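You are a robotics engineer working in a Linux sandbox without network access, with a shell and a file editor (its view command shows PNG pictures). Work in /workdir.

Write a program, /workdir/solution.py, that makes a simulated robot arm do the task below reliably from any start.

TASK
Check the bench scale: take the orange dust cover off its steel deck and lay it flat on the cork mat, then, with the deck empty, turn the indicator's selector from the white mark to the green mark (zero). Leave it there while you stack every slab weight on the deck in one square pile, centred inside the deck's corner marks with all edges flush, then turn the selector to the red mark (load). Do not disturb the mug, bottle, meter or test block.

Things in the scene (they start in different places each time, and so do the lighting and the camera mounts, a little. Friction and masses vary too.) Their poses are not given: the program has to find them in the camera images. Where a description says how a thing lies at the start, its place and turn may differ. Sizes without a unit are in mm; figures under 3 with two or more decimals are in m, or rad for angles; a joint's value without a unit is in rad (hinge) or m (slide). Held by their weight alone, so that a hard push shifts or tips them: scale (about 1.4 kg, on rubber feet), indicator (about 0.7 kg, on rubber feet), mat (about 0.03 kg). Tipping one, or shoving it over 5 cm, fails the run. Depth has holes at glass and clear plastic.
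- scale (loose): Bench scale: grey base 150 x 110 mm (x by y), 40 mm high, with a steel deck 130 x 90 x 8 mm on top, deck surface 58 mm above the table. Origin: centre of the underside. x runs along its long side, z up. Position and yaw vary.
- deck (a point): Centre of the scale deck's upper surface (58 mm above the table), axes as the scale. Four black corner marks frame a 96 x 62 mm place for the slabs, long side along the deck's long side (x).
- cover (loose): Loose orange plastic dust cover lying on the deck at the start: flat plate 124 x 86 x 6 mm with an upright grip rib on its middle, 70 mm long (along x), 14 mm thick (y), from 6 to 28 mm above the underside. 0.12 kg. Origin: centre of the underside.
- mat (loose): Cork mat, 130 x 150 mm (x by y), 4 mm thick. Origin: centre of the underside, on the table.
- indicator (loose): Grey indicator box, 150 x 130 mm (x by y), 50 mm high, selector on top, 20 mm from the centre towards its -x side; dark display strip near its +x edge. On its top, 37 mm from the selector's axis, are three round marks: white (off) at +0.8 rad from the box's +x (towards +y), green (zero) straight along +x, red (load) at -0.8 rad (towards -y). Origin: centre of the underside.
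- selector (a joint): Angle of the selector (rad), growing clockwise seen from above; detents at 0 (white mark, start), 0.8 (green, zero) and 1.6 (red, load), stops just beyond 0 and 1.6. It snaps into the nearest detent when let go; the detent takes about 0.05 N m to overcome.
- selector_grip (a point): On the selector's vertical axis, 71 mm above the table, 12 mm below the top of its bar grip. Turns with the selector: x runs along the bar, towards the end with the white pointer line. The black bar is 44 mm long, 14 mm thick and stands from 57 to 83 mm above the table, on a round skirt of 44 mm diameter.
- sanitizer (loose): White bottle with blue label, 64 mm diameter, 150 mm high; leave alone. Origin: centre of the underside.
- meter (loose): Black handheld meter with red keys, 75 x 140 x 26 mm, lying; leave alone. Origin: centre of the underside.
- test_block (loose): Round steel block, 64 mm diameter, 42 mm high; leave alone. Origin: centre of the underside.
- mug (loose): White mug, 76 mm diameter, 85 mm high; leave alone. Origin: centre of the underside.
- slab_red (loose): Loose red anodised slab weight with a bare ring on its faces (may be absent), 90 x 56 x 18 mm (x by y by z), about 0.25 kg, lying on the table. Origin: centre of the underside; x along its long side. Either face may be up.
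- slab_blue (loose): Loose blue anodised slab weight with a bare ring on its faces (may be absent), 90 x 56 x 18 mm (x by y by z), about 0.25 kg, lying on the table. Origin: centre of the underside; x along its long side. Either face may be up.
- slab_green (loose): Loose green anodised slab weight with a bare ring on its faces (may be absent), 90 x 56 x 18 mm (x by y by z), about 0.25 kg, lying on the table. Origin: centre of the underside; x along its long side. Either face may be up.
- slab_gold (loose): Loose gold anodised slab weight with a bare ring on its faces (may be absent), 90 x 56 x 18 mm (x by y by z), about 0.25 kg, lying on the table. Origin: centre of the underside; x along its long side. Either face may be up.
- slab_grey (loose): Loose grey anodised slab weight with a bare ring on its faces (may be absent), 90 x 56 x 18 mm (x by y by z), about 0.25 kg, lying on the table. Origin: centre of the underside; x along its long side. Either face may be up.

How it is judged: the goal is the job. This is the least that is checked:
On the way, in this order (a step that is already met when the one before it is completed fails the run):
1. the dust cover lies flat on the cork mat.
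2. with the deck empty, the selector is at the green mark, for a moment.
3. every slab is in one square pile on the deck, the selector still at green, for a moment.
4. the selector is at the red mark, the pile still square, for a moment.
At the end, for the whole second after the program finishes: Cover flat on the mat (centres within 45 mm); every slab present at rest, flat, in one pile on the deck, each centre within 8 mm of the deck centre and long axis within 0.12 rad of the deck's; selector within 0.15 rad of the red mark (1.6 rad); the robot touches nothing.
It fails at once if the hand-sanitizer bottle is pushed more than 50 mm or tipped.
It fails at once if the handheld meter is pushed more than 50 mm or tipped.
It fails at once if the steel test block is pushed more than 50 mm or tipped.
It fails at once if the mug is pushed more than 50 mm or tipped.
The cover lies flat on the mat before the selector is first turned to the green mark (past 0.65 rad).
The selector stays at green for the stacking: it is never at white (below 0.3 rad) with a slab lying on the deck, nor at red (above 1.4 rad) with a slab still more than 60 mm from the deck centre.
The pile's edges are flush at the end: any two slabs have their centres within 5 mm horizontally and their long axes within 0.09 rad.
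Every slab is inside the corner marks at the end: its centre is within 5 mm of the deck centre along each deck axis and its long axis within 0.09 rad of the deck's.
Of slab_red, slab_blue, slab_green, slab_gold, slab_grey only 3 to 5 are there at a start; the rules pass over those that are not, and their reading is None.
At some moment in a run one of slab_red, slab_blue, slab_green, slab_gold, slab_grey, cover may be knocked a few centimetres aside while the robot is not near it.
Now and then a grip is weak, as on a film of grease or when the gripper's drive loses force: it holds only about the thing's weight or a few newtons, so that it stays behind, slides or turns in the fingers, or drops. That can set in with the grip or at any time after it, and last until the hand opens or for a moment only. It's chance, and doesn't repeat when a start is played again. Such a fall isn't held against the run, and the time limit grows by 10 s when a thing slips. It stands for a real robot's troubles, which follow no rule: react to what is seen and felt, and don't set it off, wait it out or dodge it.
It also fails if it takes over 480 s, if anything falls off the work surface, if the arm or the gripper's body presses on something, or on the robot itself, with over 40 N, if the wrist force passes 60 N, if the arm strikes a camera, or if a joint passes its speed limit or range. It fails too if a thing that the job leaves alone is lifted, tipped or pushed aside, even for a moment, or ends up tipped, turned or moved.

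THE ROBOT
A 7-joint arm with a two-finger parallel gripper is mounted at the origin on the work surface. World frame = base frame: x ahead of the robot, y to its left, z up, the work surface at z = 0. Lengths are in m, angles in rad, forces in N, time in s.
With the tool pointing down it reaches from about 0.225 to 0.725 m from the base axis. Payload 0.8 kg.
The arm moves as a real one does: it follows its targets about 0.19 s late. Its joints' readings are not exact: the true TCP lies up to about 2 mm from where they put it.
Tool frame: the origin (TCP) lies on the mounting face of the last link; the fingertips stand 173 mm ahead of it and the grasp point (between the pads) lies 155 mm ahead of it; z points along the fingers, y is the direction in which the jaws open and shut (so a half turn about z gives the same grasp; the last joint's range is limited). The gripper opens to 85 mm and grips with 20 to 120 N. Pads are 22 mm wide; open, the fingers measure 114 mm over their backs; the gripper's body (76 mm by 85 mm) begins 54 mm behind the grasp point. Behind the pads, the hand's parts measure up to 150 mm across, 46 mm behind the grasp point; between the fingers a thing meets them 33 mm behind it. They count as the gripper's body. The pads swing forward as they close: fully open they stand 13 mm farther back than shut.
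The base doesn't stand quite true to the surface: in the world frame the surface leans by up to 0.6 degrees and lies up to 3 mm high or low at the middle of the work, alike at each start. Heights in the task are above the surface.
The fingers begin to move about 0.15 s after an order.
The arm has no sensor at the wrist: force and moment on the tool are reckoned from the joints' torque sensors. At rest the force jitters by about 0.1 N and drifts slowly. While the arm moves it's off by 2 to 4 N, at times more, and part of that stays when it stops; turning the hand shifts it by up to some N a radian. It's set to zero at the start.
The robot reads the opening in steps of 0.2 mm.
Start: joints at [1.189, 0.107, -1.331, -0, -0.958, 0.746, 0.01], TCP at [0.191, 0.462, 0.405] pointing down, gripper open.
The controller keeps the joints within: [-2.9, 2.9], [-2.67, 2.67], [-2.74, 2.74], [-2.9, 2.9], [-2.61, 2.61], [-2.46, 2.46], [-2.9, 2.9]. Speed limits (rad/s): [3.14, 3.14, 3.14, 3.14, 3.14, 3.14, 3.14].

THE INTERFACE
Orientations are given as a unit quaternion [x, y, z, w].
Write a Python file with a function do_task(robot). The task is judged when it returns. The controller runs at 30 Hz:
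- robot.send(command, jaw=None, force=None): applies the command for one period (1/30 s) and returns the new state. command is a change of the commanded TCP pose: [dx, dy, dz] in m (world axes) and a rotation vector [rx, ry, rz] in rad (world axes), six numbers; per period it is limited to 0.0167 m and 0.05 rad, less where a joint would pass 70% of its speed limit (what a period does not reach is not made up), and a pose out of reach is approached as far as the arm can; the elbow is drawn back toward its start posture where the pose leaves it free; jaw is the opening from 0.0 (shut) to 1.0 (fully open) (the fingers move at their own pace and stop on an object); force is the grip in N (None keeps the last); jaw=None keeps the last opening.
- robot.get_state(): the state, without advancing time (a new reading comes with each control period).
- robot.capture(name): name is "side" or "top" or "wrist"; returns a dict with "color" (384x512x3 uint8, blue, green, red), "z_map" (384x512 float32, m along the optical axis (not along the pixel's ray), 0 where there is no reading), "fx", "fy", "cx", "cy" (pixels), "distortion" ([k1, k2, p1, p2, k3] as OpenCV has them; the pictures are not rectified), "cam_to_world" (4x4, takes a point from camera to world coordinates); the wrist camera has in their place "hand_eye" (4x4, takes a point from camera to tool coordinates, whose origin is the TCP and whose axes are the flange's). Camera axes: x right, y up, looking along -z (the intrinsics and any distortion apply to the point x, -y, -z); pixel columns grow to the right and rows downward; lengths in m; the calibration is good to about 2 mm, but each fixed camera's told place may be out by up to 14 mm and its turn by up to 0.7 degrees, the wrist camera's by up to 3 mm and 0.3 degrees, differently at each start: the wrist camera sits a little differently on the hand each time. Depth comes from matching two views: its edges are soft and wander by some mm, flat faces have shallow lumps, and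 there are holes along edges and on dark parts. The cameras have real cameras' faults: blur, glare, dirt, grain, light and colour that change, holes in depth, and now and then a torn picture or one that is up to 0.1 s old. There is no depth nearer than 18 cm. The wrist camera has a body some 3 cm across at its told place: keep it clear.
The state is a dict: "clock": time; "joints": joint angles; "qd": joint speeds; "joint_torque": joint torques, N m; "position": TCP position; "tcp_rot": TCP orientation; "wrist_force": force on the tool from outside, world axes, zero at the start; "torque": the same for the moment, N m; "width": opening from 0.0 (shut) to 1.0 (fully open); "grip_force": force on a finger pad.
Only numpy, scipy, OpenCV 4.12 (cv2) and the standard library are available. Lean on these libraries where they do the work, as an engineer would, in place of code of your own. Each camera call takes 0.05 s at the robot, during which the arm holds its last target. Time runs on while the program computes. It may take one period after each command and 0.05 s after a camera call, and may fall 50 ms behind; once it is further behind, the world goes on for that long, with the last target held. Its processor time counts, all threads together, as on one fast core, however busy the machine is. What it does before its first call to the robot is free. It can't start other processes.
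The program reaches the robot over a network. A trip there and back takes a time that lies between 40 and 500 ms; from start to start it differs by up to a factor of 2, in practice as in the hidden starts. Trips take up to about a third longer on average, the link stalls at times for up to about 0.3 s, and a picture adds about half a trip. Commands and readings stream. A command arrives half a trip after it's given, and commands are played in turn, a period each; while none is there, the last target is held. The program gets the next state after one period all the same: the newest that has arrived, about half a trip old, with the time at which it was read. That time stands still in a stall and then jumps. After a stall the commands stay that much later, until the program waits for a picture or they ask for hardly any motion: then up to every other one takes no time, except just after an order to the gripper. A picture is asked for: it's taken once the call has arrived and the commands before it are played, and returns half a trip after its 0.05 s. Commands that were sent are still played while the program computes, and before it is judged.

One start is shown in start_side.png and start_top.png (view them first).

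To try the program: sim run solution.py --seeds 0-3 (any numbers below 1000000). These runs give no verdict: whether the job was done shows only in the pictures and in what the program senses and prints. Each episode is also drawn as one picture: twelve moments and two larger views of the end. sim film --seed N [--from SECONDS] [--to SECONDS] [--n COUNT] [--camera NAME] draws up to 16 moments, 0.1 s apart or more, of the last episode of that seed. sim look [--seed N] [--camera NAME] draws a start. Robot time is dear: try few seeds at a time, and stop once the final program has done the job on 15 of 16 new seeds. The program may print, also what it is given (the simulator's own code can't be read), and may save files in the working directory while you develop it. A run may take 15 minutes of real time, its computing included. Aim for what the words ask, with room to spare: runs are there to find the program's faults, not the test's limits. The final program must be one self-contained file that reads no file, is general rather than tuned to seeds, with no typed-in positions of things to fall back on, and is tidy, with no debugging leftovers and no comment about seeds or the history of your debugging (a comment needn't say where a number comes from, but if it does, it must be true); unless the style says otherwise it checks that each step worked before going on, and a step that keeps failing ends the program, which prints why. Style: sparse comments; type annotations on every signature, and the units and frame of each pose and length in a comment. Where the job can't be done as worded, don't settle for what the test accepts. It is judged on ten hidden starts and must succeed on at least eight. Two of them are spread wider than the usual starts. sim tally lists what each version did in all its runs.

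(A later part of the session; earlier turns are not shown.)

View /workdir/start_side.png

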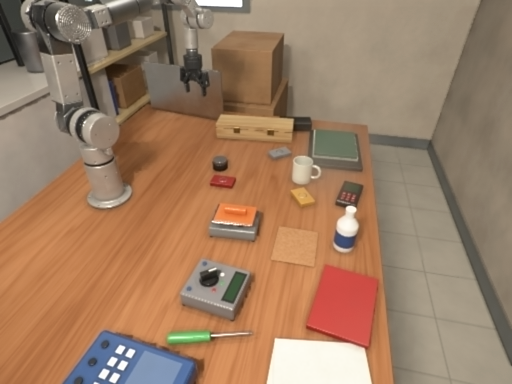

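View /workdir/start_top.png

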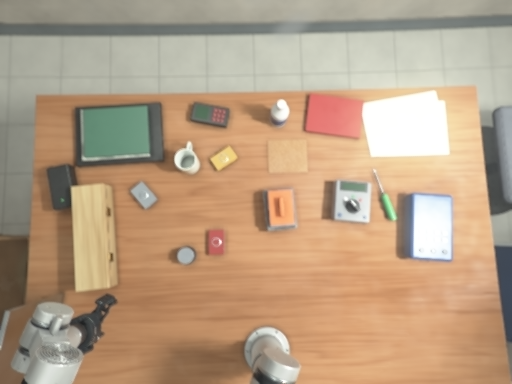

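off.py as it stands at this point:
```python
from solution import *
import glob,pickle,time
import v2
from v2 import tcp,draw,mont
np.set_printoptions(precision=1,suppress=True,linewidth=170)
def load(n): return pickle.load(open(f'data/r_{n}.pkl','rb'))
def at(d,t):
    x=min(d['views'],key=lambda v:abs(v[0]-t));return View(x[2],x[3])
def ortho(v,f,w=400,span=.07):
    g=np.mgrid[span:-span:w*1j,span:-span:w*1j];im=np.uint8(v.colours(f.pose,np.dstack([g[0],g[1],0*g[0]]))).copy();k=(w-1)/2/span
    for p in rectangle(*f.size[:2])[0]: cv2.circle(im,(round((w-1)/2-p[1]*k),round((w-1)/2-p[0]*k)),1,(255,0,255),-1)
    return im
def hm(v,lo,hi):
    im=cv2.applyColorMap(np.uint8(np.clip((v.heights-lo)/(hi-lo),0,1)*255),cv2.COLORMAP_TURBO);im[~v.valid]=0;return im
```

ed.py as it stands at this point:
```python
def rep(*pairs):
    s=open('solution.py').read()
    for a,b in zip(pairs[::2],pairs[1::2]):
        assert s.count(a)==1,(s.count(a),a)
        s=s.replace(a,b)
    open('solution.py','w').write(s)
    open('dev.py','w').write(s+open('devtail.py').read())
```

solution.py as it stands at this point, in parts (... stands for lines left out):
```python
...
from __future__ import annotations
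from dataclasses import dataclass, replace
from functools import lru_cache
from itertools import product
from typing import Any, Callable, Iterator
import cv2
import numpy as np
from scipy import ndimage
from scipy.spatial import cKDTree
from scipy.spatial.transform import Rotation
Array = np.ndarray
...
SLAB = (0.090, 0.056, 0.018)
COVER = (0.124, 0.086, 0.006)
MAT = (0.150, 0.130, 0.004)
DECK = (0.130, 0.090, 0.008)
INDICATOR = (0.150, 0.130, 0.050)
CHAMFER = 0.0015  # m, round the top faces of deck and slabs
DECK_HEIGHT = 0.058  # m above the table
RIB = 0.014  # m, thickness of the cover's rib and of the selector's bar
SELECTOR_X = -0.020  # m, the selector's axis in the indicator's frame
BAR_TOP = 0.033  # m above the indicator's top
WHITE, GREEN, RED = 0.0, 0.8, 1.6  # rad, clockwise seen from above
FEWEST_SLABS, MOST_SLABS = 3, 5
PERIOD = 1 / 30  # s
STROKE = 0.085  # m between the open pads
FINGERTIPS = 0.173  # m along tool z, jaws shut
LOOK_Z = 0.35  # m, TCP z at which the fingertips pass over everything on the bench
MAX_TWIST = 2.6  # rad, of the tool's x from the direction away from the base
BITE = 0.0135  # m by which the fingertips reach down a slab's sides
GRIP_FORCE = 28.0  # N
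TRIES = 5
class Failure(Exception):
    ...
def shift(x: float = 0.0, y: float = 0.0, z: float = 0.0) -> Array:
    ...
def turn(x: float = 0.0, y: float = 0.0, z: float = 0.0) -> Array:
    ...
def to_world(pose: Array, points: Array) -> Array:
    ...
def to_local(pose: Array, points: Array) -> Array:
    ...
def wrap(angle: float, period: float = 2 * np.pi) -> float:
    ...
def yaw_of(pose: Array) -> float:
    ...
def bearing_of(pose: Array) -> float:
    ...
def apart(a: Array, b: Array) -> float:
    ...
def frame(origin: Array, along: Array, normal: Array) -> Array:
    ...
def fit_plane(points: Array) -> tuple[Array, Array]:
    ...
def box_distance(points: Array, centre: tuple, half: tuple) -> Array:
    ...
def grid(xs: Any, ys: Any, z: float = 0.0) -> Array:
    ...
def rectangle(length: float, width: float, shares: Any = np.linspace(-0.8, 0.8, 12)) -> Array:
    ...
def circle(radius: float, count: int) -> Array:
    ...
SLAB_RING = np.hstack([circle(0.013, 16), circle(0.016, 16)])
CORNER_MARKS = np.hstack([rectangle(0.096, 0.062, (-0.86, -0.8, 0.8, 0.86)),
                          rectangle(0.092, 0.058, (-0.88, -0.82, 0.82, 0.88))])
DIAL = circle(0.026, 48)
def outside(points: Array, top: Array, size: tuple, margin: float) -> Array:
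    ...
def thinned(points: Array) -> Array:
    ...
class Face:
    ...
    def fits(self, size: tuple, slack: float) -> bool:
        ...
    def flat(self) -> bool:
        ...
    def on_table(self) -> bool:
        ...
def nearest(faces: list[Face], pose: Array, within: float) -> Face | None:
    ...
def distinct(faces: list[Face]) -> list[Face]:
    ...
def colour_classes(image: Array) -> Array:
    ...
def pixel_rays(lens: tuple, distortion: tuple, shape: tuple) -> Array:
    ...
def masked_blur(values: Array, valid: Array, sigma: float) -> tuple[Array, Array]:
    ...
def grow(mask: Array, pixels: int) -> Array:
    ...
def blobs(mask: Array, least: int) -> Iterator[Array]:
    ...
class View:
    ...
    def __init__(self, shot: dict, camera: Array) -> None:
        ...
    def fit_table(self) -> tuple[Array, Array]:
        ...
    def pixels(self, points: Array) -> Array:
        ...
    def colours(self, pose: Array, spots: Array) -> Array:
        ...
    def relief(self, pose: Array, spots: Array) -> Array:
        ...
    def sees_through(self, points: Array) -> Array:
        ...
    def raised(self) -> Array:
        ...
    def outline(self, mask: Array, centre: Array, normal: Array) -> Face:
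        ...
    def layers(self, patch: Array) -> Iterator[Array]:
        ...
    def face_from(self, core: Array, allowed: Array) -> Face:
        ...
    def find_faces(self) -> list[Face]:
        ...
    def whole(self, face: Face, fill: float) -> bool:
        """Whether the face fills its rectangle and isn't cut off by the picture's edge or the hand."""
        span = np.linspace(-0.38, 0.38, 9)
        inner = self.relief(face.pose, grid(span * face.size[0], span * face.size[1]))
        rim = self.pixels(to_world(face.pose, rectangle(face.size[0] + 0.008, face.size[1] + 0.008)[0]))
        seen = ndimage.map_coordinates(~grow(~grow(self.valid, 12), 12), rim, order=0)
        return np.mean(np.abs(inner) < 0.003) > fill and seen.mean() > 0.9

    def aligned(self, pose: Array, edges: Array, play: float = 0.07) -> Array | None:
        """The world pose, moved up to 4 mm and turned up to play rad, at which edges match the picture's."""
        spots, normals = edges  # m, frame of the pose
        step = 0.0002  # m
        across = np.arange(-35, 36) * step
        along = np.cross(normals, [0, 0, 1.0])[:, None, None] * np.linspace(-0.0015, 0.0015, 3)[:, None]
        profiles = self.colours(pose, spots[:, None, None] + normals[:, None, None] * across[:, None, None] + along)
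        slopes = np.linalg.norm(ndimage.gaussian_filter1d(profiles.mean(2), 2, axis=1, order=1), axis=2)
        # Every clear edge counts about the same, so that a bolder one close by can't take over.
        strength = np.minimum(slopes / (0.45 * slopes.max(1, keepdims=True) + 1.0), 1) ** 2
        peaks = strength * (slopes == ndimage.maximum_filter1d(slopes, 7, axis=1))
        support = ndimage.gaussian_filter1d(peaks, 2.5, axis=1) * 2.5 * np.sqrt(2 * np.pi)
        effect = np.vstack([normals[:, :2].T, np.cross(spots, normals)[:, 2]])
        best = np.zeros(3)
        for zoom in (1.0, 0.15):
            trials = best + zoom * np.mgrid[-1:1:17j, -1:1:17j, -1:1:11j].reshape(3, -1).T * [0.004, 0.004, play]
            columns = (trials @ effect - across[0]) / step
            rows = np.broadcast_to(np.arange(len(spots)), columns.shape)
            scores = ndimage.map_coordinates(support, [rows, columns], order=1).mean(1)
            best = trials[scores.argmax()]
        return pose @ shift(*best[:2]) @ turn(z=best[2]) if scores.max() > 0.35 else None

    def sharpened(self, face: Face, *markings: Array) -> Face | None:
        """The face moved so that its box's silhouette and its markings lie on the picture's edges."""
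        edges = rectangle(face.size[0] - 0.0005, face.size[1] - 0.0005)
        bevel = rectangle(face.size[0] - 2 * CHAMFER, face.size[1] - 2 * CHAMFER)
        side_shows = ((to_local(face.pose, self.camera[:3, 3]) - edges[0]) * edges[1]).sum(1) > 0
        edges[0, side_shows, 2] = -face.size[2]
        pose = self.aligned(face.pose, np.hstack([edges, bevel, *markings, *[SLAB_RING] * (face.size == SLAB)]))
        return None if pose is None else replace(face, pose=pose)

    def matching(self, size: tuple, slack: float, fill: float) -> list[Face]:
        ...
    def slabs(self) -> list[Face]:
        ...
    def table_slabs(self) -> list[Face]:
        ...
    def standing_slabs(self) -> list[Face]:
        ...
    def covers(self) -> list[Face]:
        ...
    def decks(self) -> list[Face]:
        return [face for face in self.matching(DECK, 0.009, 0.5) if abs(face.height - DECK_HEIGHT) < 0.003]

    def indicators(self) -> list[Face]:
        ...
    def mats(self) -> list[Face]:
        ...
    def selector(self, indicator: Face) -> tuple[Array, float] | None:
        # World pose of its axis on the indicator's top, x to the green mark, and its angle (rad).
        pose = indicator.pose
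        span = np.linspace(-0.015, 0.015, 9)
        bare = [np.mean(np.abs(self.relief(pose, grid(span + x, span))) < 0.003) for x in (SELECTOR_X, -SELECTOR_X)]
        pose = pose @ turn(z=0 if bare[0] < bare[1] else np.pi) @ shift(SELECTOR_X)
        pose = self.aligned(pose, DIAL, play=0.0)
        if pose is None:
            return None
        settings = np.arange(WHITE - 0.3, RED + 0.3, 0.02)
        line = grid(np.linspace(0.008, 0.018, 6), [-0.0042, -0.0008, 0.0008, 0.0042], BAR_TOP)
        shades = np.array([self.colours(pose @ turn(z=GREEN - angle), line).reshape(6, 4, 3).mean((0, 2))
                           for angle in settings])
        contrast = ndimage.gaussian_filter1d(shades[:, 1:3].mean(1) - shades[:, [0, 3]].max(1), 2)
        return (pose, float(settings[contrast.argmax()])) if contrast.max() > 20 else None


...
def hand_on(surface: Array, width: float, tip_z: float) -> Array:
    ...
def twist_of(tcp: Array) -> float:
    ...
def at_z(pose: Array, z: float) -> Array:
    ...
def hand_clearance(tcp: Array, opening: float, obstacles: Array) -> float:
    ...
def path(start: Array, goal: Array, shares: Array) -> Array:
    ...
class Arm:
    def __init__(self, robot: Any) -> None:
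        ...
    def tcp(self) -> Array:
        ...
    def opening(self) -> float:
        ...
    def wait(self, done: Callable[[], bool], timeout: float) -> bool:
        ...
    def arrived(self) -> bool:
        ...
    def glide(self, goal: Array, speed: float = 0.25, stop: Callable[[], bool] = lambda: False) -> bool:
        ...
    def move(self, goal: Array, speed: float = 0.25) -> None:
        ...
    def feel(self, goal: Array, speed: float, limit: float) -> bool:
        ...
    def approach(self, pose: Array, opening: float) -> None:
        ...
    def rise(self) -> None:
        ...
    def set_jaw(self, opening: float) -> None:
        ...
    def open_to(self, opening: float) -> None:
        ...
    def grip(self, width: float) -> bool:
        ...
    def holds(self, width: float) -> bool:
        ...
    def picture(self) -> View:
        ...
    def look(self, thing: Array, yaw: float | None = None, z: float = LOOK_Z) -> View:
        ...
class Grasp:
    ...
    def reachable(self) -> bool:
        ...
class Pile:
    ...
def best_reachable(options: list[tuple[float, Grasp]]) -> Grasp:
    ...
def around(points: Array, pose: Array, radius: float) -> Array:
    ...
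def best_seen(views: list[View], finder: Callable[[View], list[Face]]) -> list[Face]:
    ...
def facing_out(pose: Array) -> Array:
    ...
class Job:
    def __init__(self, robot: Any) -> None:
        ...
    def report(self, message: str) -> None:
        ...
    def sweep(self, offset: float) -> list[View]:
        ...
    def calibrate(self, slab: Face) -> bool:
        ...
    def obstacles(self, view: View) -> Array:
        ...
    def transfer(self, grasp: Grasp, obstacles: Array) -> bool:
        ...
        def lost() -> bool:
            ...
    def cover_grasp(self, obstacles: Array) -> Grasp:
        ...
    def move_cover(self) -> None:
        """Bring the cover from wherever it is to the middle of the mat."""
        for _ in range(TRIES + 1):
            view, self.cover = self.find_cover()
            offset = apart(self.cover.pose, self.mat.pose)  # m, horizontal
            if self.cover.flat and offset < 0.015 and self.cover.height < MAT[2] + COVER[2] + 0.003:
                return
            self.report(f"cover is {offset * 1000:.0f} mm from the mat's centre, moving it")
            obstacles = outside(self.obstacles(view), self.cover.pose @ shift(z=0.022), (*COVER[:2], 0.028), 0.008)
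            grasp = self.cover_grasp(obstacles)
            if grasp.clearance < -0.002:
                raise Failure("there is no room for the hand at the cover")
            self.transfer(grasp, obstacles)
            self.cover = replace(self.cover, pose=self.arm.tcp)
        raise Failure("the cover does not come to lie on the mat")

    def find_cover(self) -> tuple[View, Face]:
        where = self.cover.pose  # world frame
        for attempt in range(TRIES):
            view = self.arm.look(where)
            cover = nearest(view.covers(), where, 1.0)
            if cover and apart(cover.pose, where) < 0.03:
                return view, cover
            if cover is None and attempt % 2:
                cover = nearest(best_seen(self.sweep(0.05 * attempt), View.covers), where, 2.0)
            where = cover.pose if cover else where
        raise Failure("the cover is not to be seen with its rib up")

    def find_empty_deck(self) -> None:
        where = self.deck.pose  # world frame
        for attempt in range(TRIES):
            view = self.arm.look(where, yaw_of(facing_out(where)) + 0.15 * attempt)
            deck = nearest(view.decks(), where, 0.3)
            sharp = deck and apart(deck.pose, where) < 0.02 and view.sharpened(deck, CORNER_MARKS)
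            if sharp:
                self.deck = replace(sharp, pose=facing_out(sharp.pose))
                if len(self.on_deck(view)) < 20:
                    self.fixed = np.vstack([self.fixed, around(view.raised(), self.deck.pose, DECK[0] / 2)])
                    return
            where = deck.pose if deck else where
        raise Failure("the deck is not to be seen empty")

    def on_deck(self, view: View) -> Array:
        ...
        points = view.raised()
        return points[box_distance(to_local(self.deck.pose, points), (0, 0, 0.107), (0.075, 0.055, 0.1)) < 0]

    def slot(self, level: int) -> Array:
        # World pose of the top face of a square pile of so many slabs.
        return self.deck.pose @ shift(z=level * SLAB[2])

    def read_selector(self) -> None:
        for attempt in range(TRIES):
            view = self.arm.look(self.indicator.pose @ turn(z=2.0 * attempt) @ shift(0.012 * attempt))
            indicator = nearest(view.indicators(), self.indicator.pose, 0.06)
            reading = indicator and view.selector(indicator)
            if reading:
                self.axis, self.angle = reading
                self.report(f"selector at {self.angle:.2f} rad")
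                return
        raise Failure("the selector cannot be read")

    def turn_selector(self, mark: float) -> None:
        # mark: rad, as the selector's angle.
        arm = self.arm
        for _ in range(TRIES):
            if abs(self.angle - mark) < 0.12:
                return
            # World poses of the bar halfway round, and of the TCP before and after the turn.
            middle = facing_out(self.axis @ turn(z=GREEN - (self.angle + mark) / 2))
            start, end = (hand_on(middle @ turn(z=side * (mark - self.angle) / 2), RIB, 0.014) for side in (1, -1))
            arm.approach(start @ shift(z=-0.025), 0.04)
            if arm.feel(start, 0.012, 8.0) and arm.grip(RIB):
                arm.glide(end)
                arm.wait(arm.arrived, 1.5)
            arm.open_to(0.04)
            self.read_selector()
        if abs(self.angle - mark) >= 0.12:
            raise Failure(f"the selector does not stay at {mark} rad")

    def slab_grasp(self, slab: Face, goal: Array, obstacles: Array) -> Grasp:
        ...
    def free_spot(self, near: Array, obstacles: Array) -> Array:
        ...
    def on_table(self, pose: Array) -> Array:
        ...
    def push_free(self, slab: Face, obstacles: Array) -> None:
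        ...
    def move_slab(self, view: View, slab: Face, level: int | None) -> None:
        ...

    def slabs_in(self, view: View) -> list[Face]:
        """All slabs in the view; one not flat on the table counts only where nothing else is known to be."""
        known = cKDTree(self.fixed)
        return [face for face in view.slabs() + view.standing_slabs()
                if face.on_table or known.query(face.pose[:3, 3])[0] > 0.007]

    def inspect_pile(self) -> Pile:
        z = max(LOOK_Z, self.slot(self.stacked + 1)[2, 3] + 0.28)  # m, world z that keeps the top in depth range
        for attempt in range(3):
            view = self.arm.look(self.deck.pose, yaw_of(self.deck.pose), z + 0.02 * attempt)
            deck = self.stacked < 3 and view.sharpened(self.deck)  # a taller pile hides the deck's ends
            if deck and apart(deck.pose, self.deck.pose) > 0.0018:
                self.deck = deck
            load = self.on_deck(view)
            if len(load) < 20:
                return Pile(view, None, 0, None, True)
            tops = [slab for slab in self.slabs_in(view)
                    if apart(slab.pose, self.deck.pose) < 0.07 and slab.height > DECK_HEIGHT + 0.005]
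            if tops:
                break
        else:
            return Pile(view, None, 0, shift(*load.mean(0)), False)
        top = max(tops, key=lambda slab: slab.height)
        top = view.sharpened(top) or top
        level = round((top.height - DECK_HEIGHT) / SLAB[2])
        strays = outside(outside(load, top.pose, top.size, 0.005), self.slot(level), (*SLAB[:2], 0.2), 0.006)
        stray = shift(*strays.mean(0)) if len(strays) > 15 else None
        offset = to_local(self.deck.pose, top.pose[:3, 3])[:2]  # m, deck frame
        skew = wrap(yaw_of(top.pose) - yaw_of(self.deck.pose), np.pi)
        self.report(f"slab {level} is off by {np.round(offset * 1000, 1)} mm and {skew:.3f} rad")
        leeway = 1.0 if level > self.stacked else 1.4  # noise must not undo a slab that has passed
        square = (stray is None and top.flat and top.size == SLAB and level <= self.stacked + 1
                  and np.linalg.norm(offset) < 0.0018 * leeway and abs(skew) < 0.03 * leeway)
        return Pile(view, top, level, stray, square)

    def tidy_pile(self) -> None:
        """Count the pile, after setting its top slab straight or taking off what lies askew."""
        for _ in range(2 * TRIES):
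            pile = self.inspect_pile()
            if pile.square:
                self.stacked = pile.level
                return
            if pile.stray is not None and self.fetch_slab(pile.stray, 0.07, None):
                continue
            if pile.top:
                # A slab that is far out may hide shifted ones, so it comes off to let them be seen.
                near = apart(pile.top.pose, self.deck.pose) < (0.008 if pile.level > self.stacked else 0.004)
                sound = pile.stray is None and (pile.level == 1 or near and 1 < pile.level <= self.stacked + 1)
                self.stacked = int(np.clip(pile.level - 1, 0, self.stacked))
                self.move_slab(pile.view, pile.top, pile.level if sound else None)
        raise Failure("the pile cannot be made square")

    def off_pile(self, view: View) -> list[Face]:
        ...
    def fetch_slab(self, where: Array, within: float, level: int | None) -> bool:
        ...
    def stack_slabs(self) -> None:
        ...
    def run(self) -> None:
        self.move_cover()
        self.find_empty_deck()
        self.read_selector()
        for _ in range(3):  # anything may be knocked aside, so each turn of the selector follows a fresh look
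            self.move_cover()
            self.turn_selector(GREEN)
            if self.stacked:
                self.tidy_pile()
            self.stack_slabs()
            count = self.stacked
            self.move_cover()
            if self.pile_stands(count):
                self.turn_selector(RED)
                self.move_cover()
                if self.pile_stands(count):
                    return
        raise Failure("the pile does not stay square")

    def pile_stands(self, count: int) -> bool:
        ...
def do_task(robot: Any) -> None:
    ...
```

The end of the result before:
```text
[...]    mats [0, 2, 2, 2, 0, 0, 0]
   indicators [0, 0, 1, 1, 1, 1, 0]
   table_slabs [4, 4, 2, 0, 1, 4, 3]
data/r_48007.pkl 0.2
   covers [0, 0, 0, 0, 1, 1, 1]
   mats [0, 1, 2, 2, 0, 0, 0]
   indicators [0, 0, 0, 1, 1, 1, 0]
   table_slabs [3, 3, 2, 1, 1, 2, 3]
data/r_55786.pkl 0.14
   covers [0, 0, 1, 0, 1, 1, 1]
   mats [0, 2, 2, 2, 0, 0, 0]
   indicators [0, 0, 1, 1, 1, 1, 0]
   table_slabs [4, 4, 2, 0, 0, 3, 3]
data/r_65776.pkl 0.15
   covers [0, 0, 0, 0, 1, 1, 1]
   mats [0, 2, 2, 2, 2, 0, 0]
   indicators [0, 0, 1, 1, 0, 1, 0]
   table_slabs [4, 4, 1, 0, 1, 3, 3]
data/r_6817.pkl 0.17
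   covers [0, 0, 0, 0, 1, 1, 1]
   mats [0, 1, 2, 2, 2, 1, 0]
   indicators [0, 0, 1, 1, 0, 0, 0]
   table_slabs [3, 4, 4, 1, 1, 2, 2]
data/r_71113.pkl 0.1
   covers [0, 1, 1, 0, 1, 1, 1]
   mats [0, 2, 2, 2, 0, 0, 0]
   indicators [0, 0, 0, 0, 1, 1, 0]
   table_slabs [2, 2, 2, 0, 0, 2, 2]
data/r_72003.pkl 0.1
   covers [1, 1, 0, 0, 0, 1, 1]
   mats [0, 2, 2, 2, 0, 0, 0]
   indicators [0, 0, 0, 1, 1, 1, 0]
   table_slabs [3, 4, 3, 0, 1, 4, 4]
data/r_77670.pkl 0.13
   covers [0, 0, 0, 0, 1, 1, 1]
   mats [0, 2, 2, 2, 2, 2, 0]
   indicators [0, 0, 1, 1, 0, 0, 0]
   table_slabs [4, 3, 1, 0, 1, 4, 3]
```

```bash
cd /workdir; sim run solution.py --seeds 100; sim run solution.py --seeds 200-207
```

```text
seed 100: ran (202.95 s, 4.93 s of it while the program computed)
  peaks (forces smoothed over 0.04 s; joint_speed as a share of its limit): {'wrist_N': 5.99, 'joint_speed': 0.42}
  printed:
      35 s  cover is 246 mm from the mat's centre, moving it
      61 s  selector at 0.00 rad
      78 s  selector at 0.80 rad
      97 s  slab 1 is off by [0.3 0.6] mm and -0.008 rad
     116 s  slab 2 is off by [0.6 0.5] mm and -0.001 rad
     135 s  slab 3 is off by [-0.9  0.6] mm and -0.005 rad
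     156 s  slab 4 is off by [-1.3  0.7] mm and -0.009 rad
     182 s  slab 4 is off by [-1.4  0.9] mm and -0.003 rad
     195 s  selector at 1.60 rad
     201 s  slab 4 is off by [-1.2  0.7] mm and -0.011 rad
    Done: cover on the mat, 4 slabs stacked, selector at red.
seed 100 drawn, picture: /workdir/pics/film_23_100.png
1 run
seed 200: ran (229.34 s, 4.83 s of it while the program computed)
  peaks (forces smoothed over 0.04 s; joint_speed as a share of its limit): {'wrist_N': 5.89, 'joint_speed': 0.43}
  printed:
      36 s  cover is 287 mm from the mat's centre, moving it
      59 s  selector at 0.00 rad
      76 s  selector at 0.78 rad
      96 s  slab 1 is off by [-0.9  0.6] mm and -0.003 rad
     115 s  slab 2 is off by [0.3 0.5] mm and 0.007 rad
     136 s  slab 3 is off by [-0.8  0.6] mm and 0.006 rad
     158 s  slab 4 is off by [-5.8  0.5] mm and 0.016 rad
     170 s  slab 4 is off by [5.1 0.5] mm and 0.009 rad
     182 s  slab 4 is off by [0.1 1.5] mm and 0.004 rad
     210 s  slab 4 is off by [0.4 0.4] mm and 0.016 rad
     222 s  selector at 1.58 rad
     228 s  slab 4 is off by [0.4 0.5] mm and -0.019 rad
    Done: cover on the mat, 4 slabs stacked, selector at red.
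seed 201: ran (212.55 s, 5.63 s of it while the program computed)
  peaks (forces smoothed over 0.04 s; joint_speed as a share of its limit): {'wrist_N': 5.07, 'joint_speed': 0.42}
  printed:
      35 s  cover is 176 mm from the mat's centre, moving it
      58 s  selector at 0.00 rad
      72 s  selector at 0.80 rad
      85 s  grip missed or lost
     108 s  slab 1 is off by [0.5 0.4] mm and -0.008 rad
     119 s  grip missed or lost
     124 s  slab 1 is off by [0.8 0.6] mm and 0.009 rad
     144 s  slab 2 is off by [0.7 0.5] mm and 0.001 rad
     166 s  slab 3 is off by [0.8 0.5] mm and -0.006 rad
     193 s  slab 3 is off by [0.9 0.6] mm and -0.004 rad
     206 s  selector at 1.60 rad
     211 s  slab 3 is off by [0.9 0.6] mm and -0.007 rad
    Done: cover on the mat, 3 slabs stacked, selector at red.
seed 202: ran (181.52 s, 4.76 s of it while the program computed)
  peaks (forces smoothed over 0.04 s; joint_speed as a share of its limit): {'wrist_N': 5.72, 'joint_speed': 0.42}
  printed:
      35 s  cover is 219 mm from the mat's centre, moving it
      57 s  selector at 0.02 rad
      74 s  selector at 0.80 rad
      93 s  slab 1 is off by [0.1 0.3] mm and -0.000 rad
     112 s  slab 2 is off by [-0.3  0.4] mm and 0.005 rad
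     136 s  slab 3 is off by [0.1 0.3] mm and 0.003 rad
     163 s  slab 3 is off by [-0.1  0.2] mm and 0.005 rad
     175 s  selector at 1.60 rad
     180 s  slab 3 is off by [-0.   0.4] mm and 0.005 rad
    Done: cover on the mat, 3 slabs stacked, selector at red.
seed 203: ran (210.17 s, 4.94 s of it while the program computed)
  peaks (forces smoothed over 0.04 s; joint_speed as a share of its limit): {'wrist_N': 5.33, 'joint_speed': 0.42}
  printed:
      33 s  cover is 420 mm from the mat's centre, moving it
      62 s  selector at 0.00 rad
      77 s  selector at 0.80 rad
      95 s  slab 1 is off by [-0.3  0.3] mm and 0.006 rad
     113 s  slab 2 is off by [-0.9  0.3] mm and 0.005 rad
     131 s  slab 3 is off by [0.1 0.3] mm and -0.001 rad
     151 s  slab 4 is off by [-0.9  0.1] mm and 0.002 rad
     160 s  grip missed or lost
     166 s  slab 4 is off by [-0.8  0.2] mm and 0.002 rad
     185 s  slab 5 is off by [-0.9  0.3] mm and 0.005 rad
     191 s  slab 5 is off by [-0.9  0.1] mm and 0.002 rad
     203 s  selector at 1.62 rad
     209 s  slab 5 is off by [-1.   0.4] mm and 0.003 rad
    Done: cover on the mat, 5 slabs stacked, selector at red.
seed 204: ran (195.98 s, 5.01 s of it while the program computed)
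  peaks (forces smoothed over 0.04 s; joint_speed as a share of its limit): {'wrist_N': 5.42, 'joint_speed': 0.42}
  printed:
      32 s  cover is 274 mm from the mat's centre, moving it
      38 s  grip missed or lost
      44 s  cover is 276 mm from the mat's centre, moving it
      65 s  selector at -0.02 rad
      80 s  selector at 0.80 rad
      98 s  slab 1 is off by [0.9 0.5] mm and -0.001 rad
     115 s  slab 2 is off by [0.6 0.5] mm and -0.002 rad
     136 s  slab 3 is off by [-0.4  0.4] mm and -0.003 rad
     154 s  slab 4 is off by [0.2 0.5] mm and 0.008 rad
     179 s  slab 4 is off by [0.1 0.4] mm and 0.007 rad
     190 s  selector at 1.60 rad
     194 s  slab 4 is off by [0.2 0.5] mm and 0.005 rad
    Done: cover on the mat, 4 slabs stacked, selector at red.
seed 205: ran (218.73 s, 5.11 s of it while the program computed)
  peaks (forces smoothed over 0.04 s; joint_speed as a share of its limit): {'wrist_N': 5.56, 'joint_speed': 0.42}
  printed:
      33 s  cover is 211 mm from the mat's centre, moving it
      54 s  selector at 0.02 rad
      69 s  selector at 0.80 rad
      89 s  slab 1 is off by [0.1 0.4] mm and 0.004 rad
     106 s  slab 2 is off by [1.  0.5] mm and 0.000 rad
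     125 s  slab 3 is off by [-1.   0.5] mm and 0.006 rad
     144 s  slab 4 is off by [0.6 0.4] mm and -0.001 rad
     154 s  grip missed or lost
     160 s  slab 4 is off by [0.8 0.3] mm and -0.000 rad
     170 s  grip missed or lost
     176 s  slab 4 is off by [0.8 0.3] mm and 0.001 rad
     196 s  slab 5 is off by [-1.1  0.4] mm and 0.001 rad
     201 s  slab 5 is off by [-1.   0.5] mm and 0.005 rad
     212 s  selector at 1.60 rad
     217 s  slab 5 is off by [-1.   0.7] mm and 0.005 rad
    Done: cover on the mat, 5 slabs stacked, selector at red.
seed 206: ran (210.43 s, 5.95 s of it while the program computed)
  peaks (forces smoothed over 0.04 s; joint_speed as a share of its limit): {'wrist_N': 5.58, 'joint_speed': 0.43}
  printed:
      31 s  cover is 208 mm from the mat's centre, moving it
      51 s  selector at -0.02 rad
      65 s  selector at 0.80 rad
      75 s  grip missed or lost
      98 s  slab 1 is off by [-0.4  0.5] mm and 0.014 rad
     117 s  slab 2 is off by [-1.1  0.5] mm and 0.020 rad
     122 s  pushing a slab free
     134 s  slab 2 is off by [-1.2  0.5] mm and 0.018 rad
     152 s  slab 3 is off by [-0.3  0.6] mm and 0.017 rad
     170 s  slab 4 is off by [1.  0.4] mm and -0.001 rad
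     189 s  slab 5 is off by [-0.   0.4] mm and 0.009 rad
     193 s  slab 5 is off by [-0.1  0.4] mm and 0.011 rad
     205 s  selector at 1.60 rad
     209 s  slab 5 is off by [-0.1  0.3] mm and 0.009 rad
    Done: cover on the mat, 5 slabs stacked, selector at red.
seed 207: ran (191.38 s, 4.53 s of it while the program computed)
  peaks (forces smoothed over 0.04 s; joint_speed as a share of its limit): {'wrist_N': 5.54, 'joint_speed': 0.42}
  printed:
      34 s  cover is 219 mm from the mat's centre, moving it
      57 s  selector at 0.02 rad
      71 s  selector at 0.80 rad
      90 s  slab 1 is off by [0.3 0.4] mm and -0.005 rad
     111 s  slab 2 is off by [1.  0.6] mm and 0.006 rad
     121 s  grip missed or lost
     126 s  slab 2 is off by [1.3 0.5] mm and -0.002 rad
     147 s  slab 3 is off by [-0.1  0.4] mm and 0.018 rad
     172 s  slab 3 is off by [-0.3  0.5] mm and 0.015 rad
     184 s  selector at 1.58 rad
     190 s  slab 3 is off by [-0.2  0.4] mm and 0.012 rad
    Done: cover on the mat, 3 slabs stacked, selector at red.
seed 200 drawn, picture: /workdir/pics/film_31_200.png
seed 201 drawn, picture: /workdir/pics/film_31_201.png
seed 202 drawn, picture: /workdir/pics/film_31_202.png
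seed 203 drawn, picture: /workdir/pics/film_31_203.png
seed 204 drawn, picture: /workdir/pics/film_31_204.png
seed 205 drawn, picture: /workdir/pics/film_31_205.png
seed 206 drawn, picture: /workdir/pics/film_31_206.png
seed 207 drawn, picture: /workdir/pics/film_31_207.png
8 run
```

View /workdir/pics/film_31_200.png

```bash
cd /workdir; sim film --seed 200 --from 146 --to 183 --n 16 --camera wrist; sim run dev.py --seeds 200 | grep -v ' s  '
```

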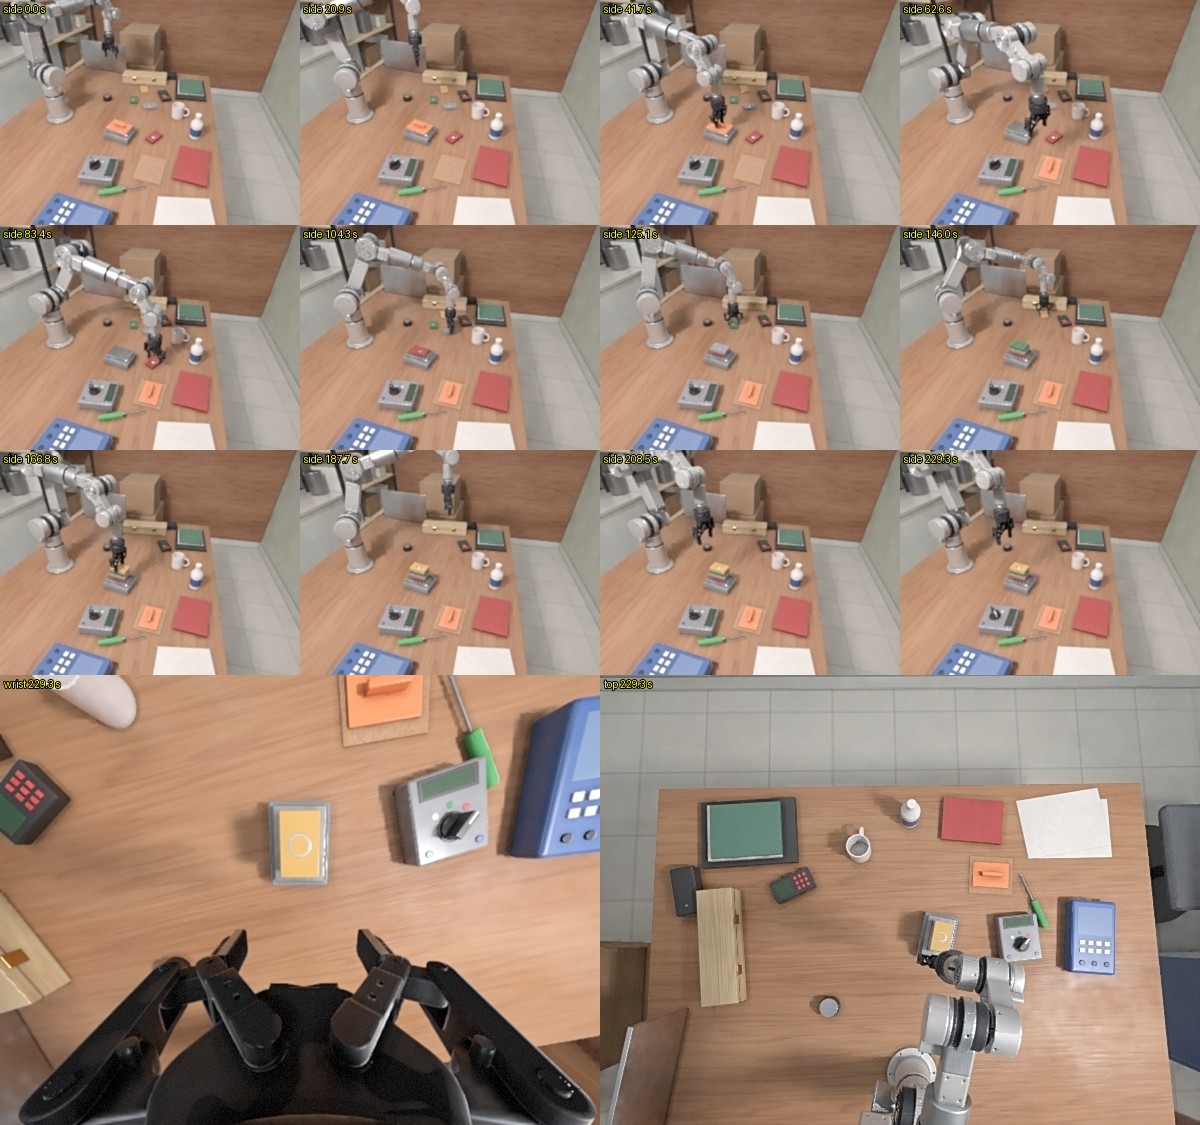

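```text
picture: /workdir/pics/part_1_200.png
seed 200: ran (231.06 s, 5.38 s of it while the program computed)
  peaks (forces smoothed over 0.04 s; joint_speed as a share of its limit): {'wrist_N': 20.89, 'joint_speed': 0.44}
  printed:
    21.6 sweep
    31.5 calib True [-1.   0.2  0. ] slabs 4
    35.7 cover to mat 288.1 h 64.4
    49.8 transfer ok [427.  -94.9 238.5] [ 637.7 -291.3  182.8] open 40 clear 35.0
    53.0 cover to mat 1.4 h 9.9
    56.1    deck [429.8 -95.2  54.3] -0.227 
    58.8 selector 0.00 [ 400.7 -363.8   44.7]
    61.4 cover to mat 1.1 h 9.8
    75.0 selector 0.78 [ 400.6 -363.6   44.7]
    92.7 transfer ok [616.7 -82.4 170.3] [429.5 -97.2 227.4] open 74 clear 37.7
    94.7    deck [429.8 -95.2  54.3] -0.227 top [-0.8  0.4 18.4] yaw 0.006 
    112.0  contact at dz 5.7 (v=0.008)
    113.1 transfer ok [534.9 220.6 172.2] [429.5 -97.4 245.4] open 74 clear 63.7
    115.0    deck [429.8 -95.2  54.3] -0.227 top [ 2.9  0.1 36.3] yaw 0.015 
    125.3 transfer ok [432.  -97.8 245.7] [429.5 -97.4 245.4] open 74 clear 1000.0
    127.3    deck [429.8 -95.2  54.3] -0.227 top [ 0.5  0.1 36.4] yaw 0.010 
    146.5 transfer ok [403.5 281.8 172. ] [429.5 -97.6 263.4] open 74 clear 83.7
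    148.4    deck [429.8 -95.2  54.3] -0.227 top [-0.8  0.5 54.2] yaw 0.008 
    168.7 transfer ok [444.4 447.6 173.4] [429.4 -97.8 281.4] open 74 clear 43.5
    170.6    deck [429.8 -95.2  54.3] -0.227 top [-1.   1.5 72.2] yaw 0.018 UNSHARP
    180.7 transfer ok [428.7 -96.1 281.6] [429.4 -97.8 281.4] open 74 clear 1000.0
    182.6    deck [429.8 -95.2  54.3] -0.227 top [-0.1  1.2 72.3] yaw -0.004 UNSHARP
    202.8 sweep
    207.4 cover to mat 0.6 h 9.8
    210.5    deck [429.8 -95.2  54.3] -0.227 top [ 0.3  1.4 72.3] yaw -0.007 UNSHARP
    222.9 selector 1.58 [ 400.6 -363.3   44.7]
    225.6 cover to mat 0.9 h 9.9
    228.6    deck [429.8 -95.2  54.3] -0.227 top [ 0.3  1.2 72.2] yaw -0.010 UNSHARP
    Done: cover on the mat, 4 slabs stacked, selector at red.
    data/r_19536.pkl
seed 200 drawn, picture: /workdir/pics/film_32_200.png
1 run
```

```bash
cd /workdir; python3 - <<'E'
from off import *
np.set_printoptions(precision=0)
d=load(19536);ims=[]
for t in(170.6,182.6,210.5):
    v=at(d,t);s=max(v.slabs(),key=lambda f:f.height);ims.append(ortho(v,s,600))
e=rectangle(*SLAB[:2]);ds=np.arange(-.005,.0071,.0005)
P=np.array([v.colours(s.pose,e[0]+e[1]*x).reshape(4,12,3).mean(1) for x in ds]);print(np.linalg.norm(np.gradient(P,axis=0),axis=2).T)
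mont(ims,3)
E
```

View /workdir/m.png

```text
[[ 0.  0.  0.  0.  1.  1.  2.  2.  3.  3.  3.  3.  2.  2.  1.  1.  1.  1.  1.  6. 18. 15.  8. 17. 13.]
 [ 0.  0.  0.  0.  1.  1.  2.  2.  3.  3.  4.  3.  2.  2.  1.  1.  1.  0.  5. 16. 13.  6. 12.  4.  1.]
 [ 0.  0.  0.  0.  1.  1.  1.  2.  2.  2.  2.  2.  2.  1.  1.  1.  1.  1.  0.  1.  0.  1.  1.  2.  4.]
 [ 0.  0.  0.  0.  5. 10. 10.  9.  8.  5.  3.  2.  2.  1.  1.  1.  1.  0.  0.  0.  3. 10. 14. 12.  9.]]
```

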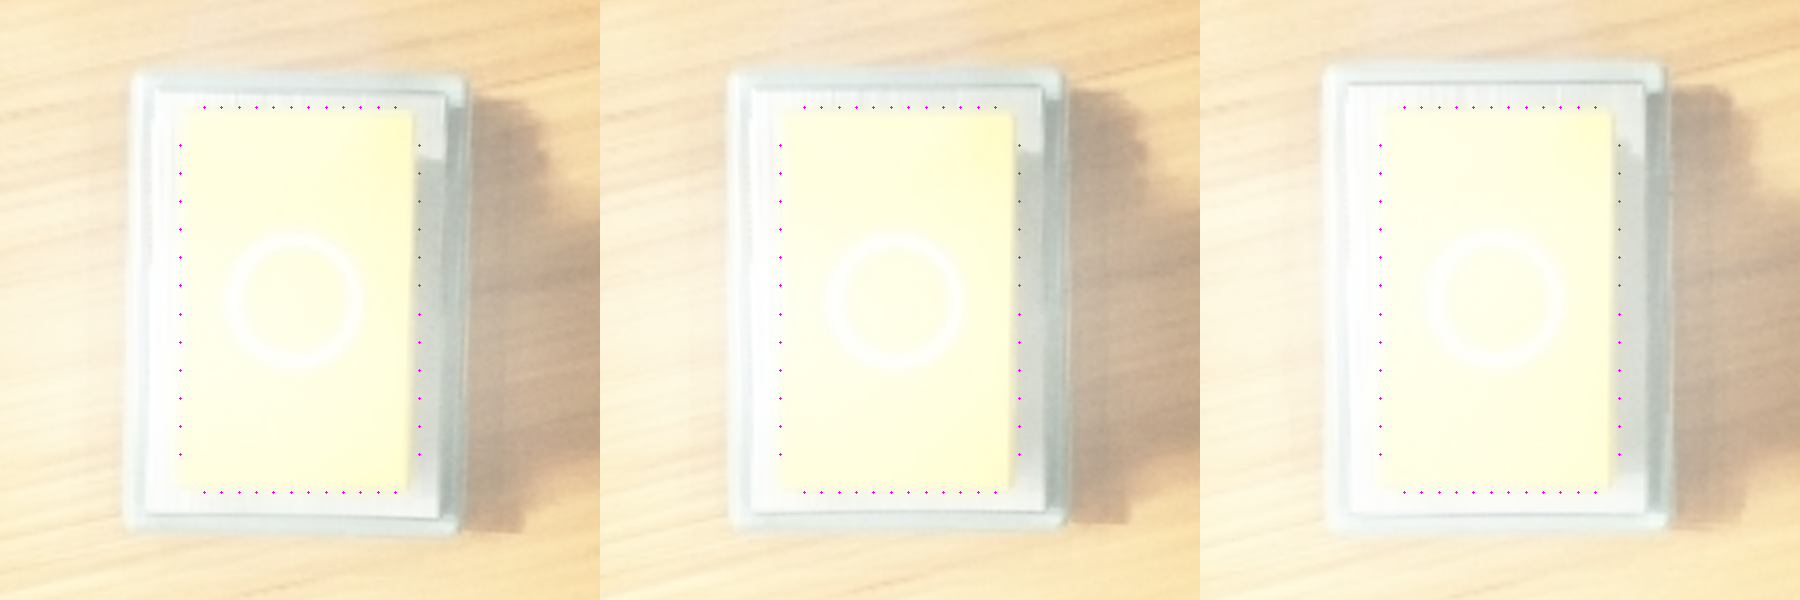

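```bash
cd /workdir; python3 - <<'E'
from ed import rep
rep('def aligned(self, pose: Array, edges: Array, play: float = 0.07)','def aligned(self, pose: Array, edges: Array, reach: float, play: float)',
'moved up to 4 mm and','moved up to reach m and',
'[0.004, 0.004, play]','[reach, reach, play]',
'''        pose = self.aligned(face.pose, np.hstack([edges, bevel, *markings, *[SLAB_RING] * (face.size == SLAB)]))
''','''        ring = [SLAB_RING] if face.size == SLAB else []
        # Glare can wash out the true edges, so the search stays close to what depth shows.
        pose = self.aligned(face.pose, np.hstack([edges, bevel, *markings, *ring]), 0.0018, 0.06)
''','self.aligned(pose, DIAL, play=0.0)','self.aligned(pose, DIAL, 0.004, 0.0)',
'self.matching(DECK, 0.009, 0.5)','self.matching(DECK, 0.006, 0.0)',
'< 0.003) > fill and','< 0.003) >= fill and',
'''            deck = self.stacked < 3 and view.sharpened(self.deck)  # a taller pile hides the deck's ends
            if deck and apart(deck.pose, self.deck.pose) > 0.0018:
                self.deck = deck
''','''            deck = self.stacked < 2 and nearest(view.decks(), self.deck.pose, 0.05)  # a taller pile hides its rim
            deck = deck and view.sharpened(deck)
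            if deck and apart(deck.pose, self.deck.pose) > 0.0025:
                self.deck = replace(deck, pose=facing_out(deck.pose))
''',
'''            sharp = deck and apart(deck.pose, where) < 0.02 and view.sharpened(deck, CORNER_MARKS)
            if sharp:
                self.deck = replace(sharp, pose=facing_out(sharp.pose))
''','''            if deck and apart(deck.pose, where) < 0.02:
                deck = view.sharpened(deck, CORNER_MARKS) or deck
                self.deck = replace(deck, pose=facing_out(deck.pose))
''')
E
python3 - <<'E'
from off import *
S=[];N=0;K=[]
for f in sorted(glob.glob('data/r_*')):
  d=pickle.load(open(f,'rb'));dk=None
  for x in d['views']:
    k=x[1][1]
    if k in('sweep','__init__','find_cover','read_selector'):continue
    v=View(*x[2:])
    if k=='find_empty_deck':
        r=v.decks()[0];dk=v.sharpened(r,CORNER_MARKS);print(f,'deck depth->edge',to_local(r.pose,dk.pose[:3,3])*1e3,np.array(nearest([q for q in v.faces if q.fits(DECK,.01)],r.pose,.01).size)*1e3)
    if k=='inspect_pile' and v.decks():
        r=v.sharpened(v.decks()[0])
        if r:K.append(apart(r.pose,dk.pose)*1e3)
    s=nearest(v.slabs(),v.camera,.03)
    if s:
        y=v.sharpened(s)
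        if y:S.append([*np.abs(to_local(s.pose,y.pose[:3,3])[:2])*1e3,abs(wrap(yaw_of(y.pose)-yaw_of(s.pose)))*1e3])
        else:N+=1
print(len(S),N,np.percentile(S,[50,90,99,100],axis=0).T,np.sort(K)[-8:],len(K))
E
awk 'length>120' solution.py
```

```text
data/r_19536.pkl deck depth->edge [-0.5 -0.3  0. ] [131.1  91.2]
data/r_20984.pkl deck depth->edge [-0.3  0.  -0. ] [129.8  90.6]
data/r_55786.pkl deck depth->edge [-0.3  0.4 -0. ] [130.8  90.4]
data/r_6817.pkl deck depth->edge [ 0.3  0.3 -0. ] [130.   90.9]
data/r_71113.pkl deck depth->edge [-0.2 -0.2 -0. ] [131.4  92.1]
data/r_72003.pkl deck depth->edge [-0.9 -0.3 -0. ] [130.8  90.3]
data/r_77670.pkl deck depth->edge [-0.   0.1 -0. ] [130.5  91.4]
98 4 [[ 0.3  0.8  1.1  1.6]
 [ 0.5  0.9  1.   1. ]
 [ 5.4 13.8 24.1 25.8]] [0.1 0.2 0.2 0.3 0.3 0.3 0.5 0.5] 10
```

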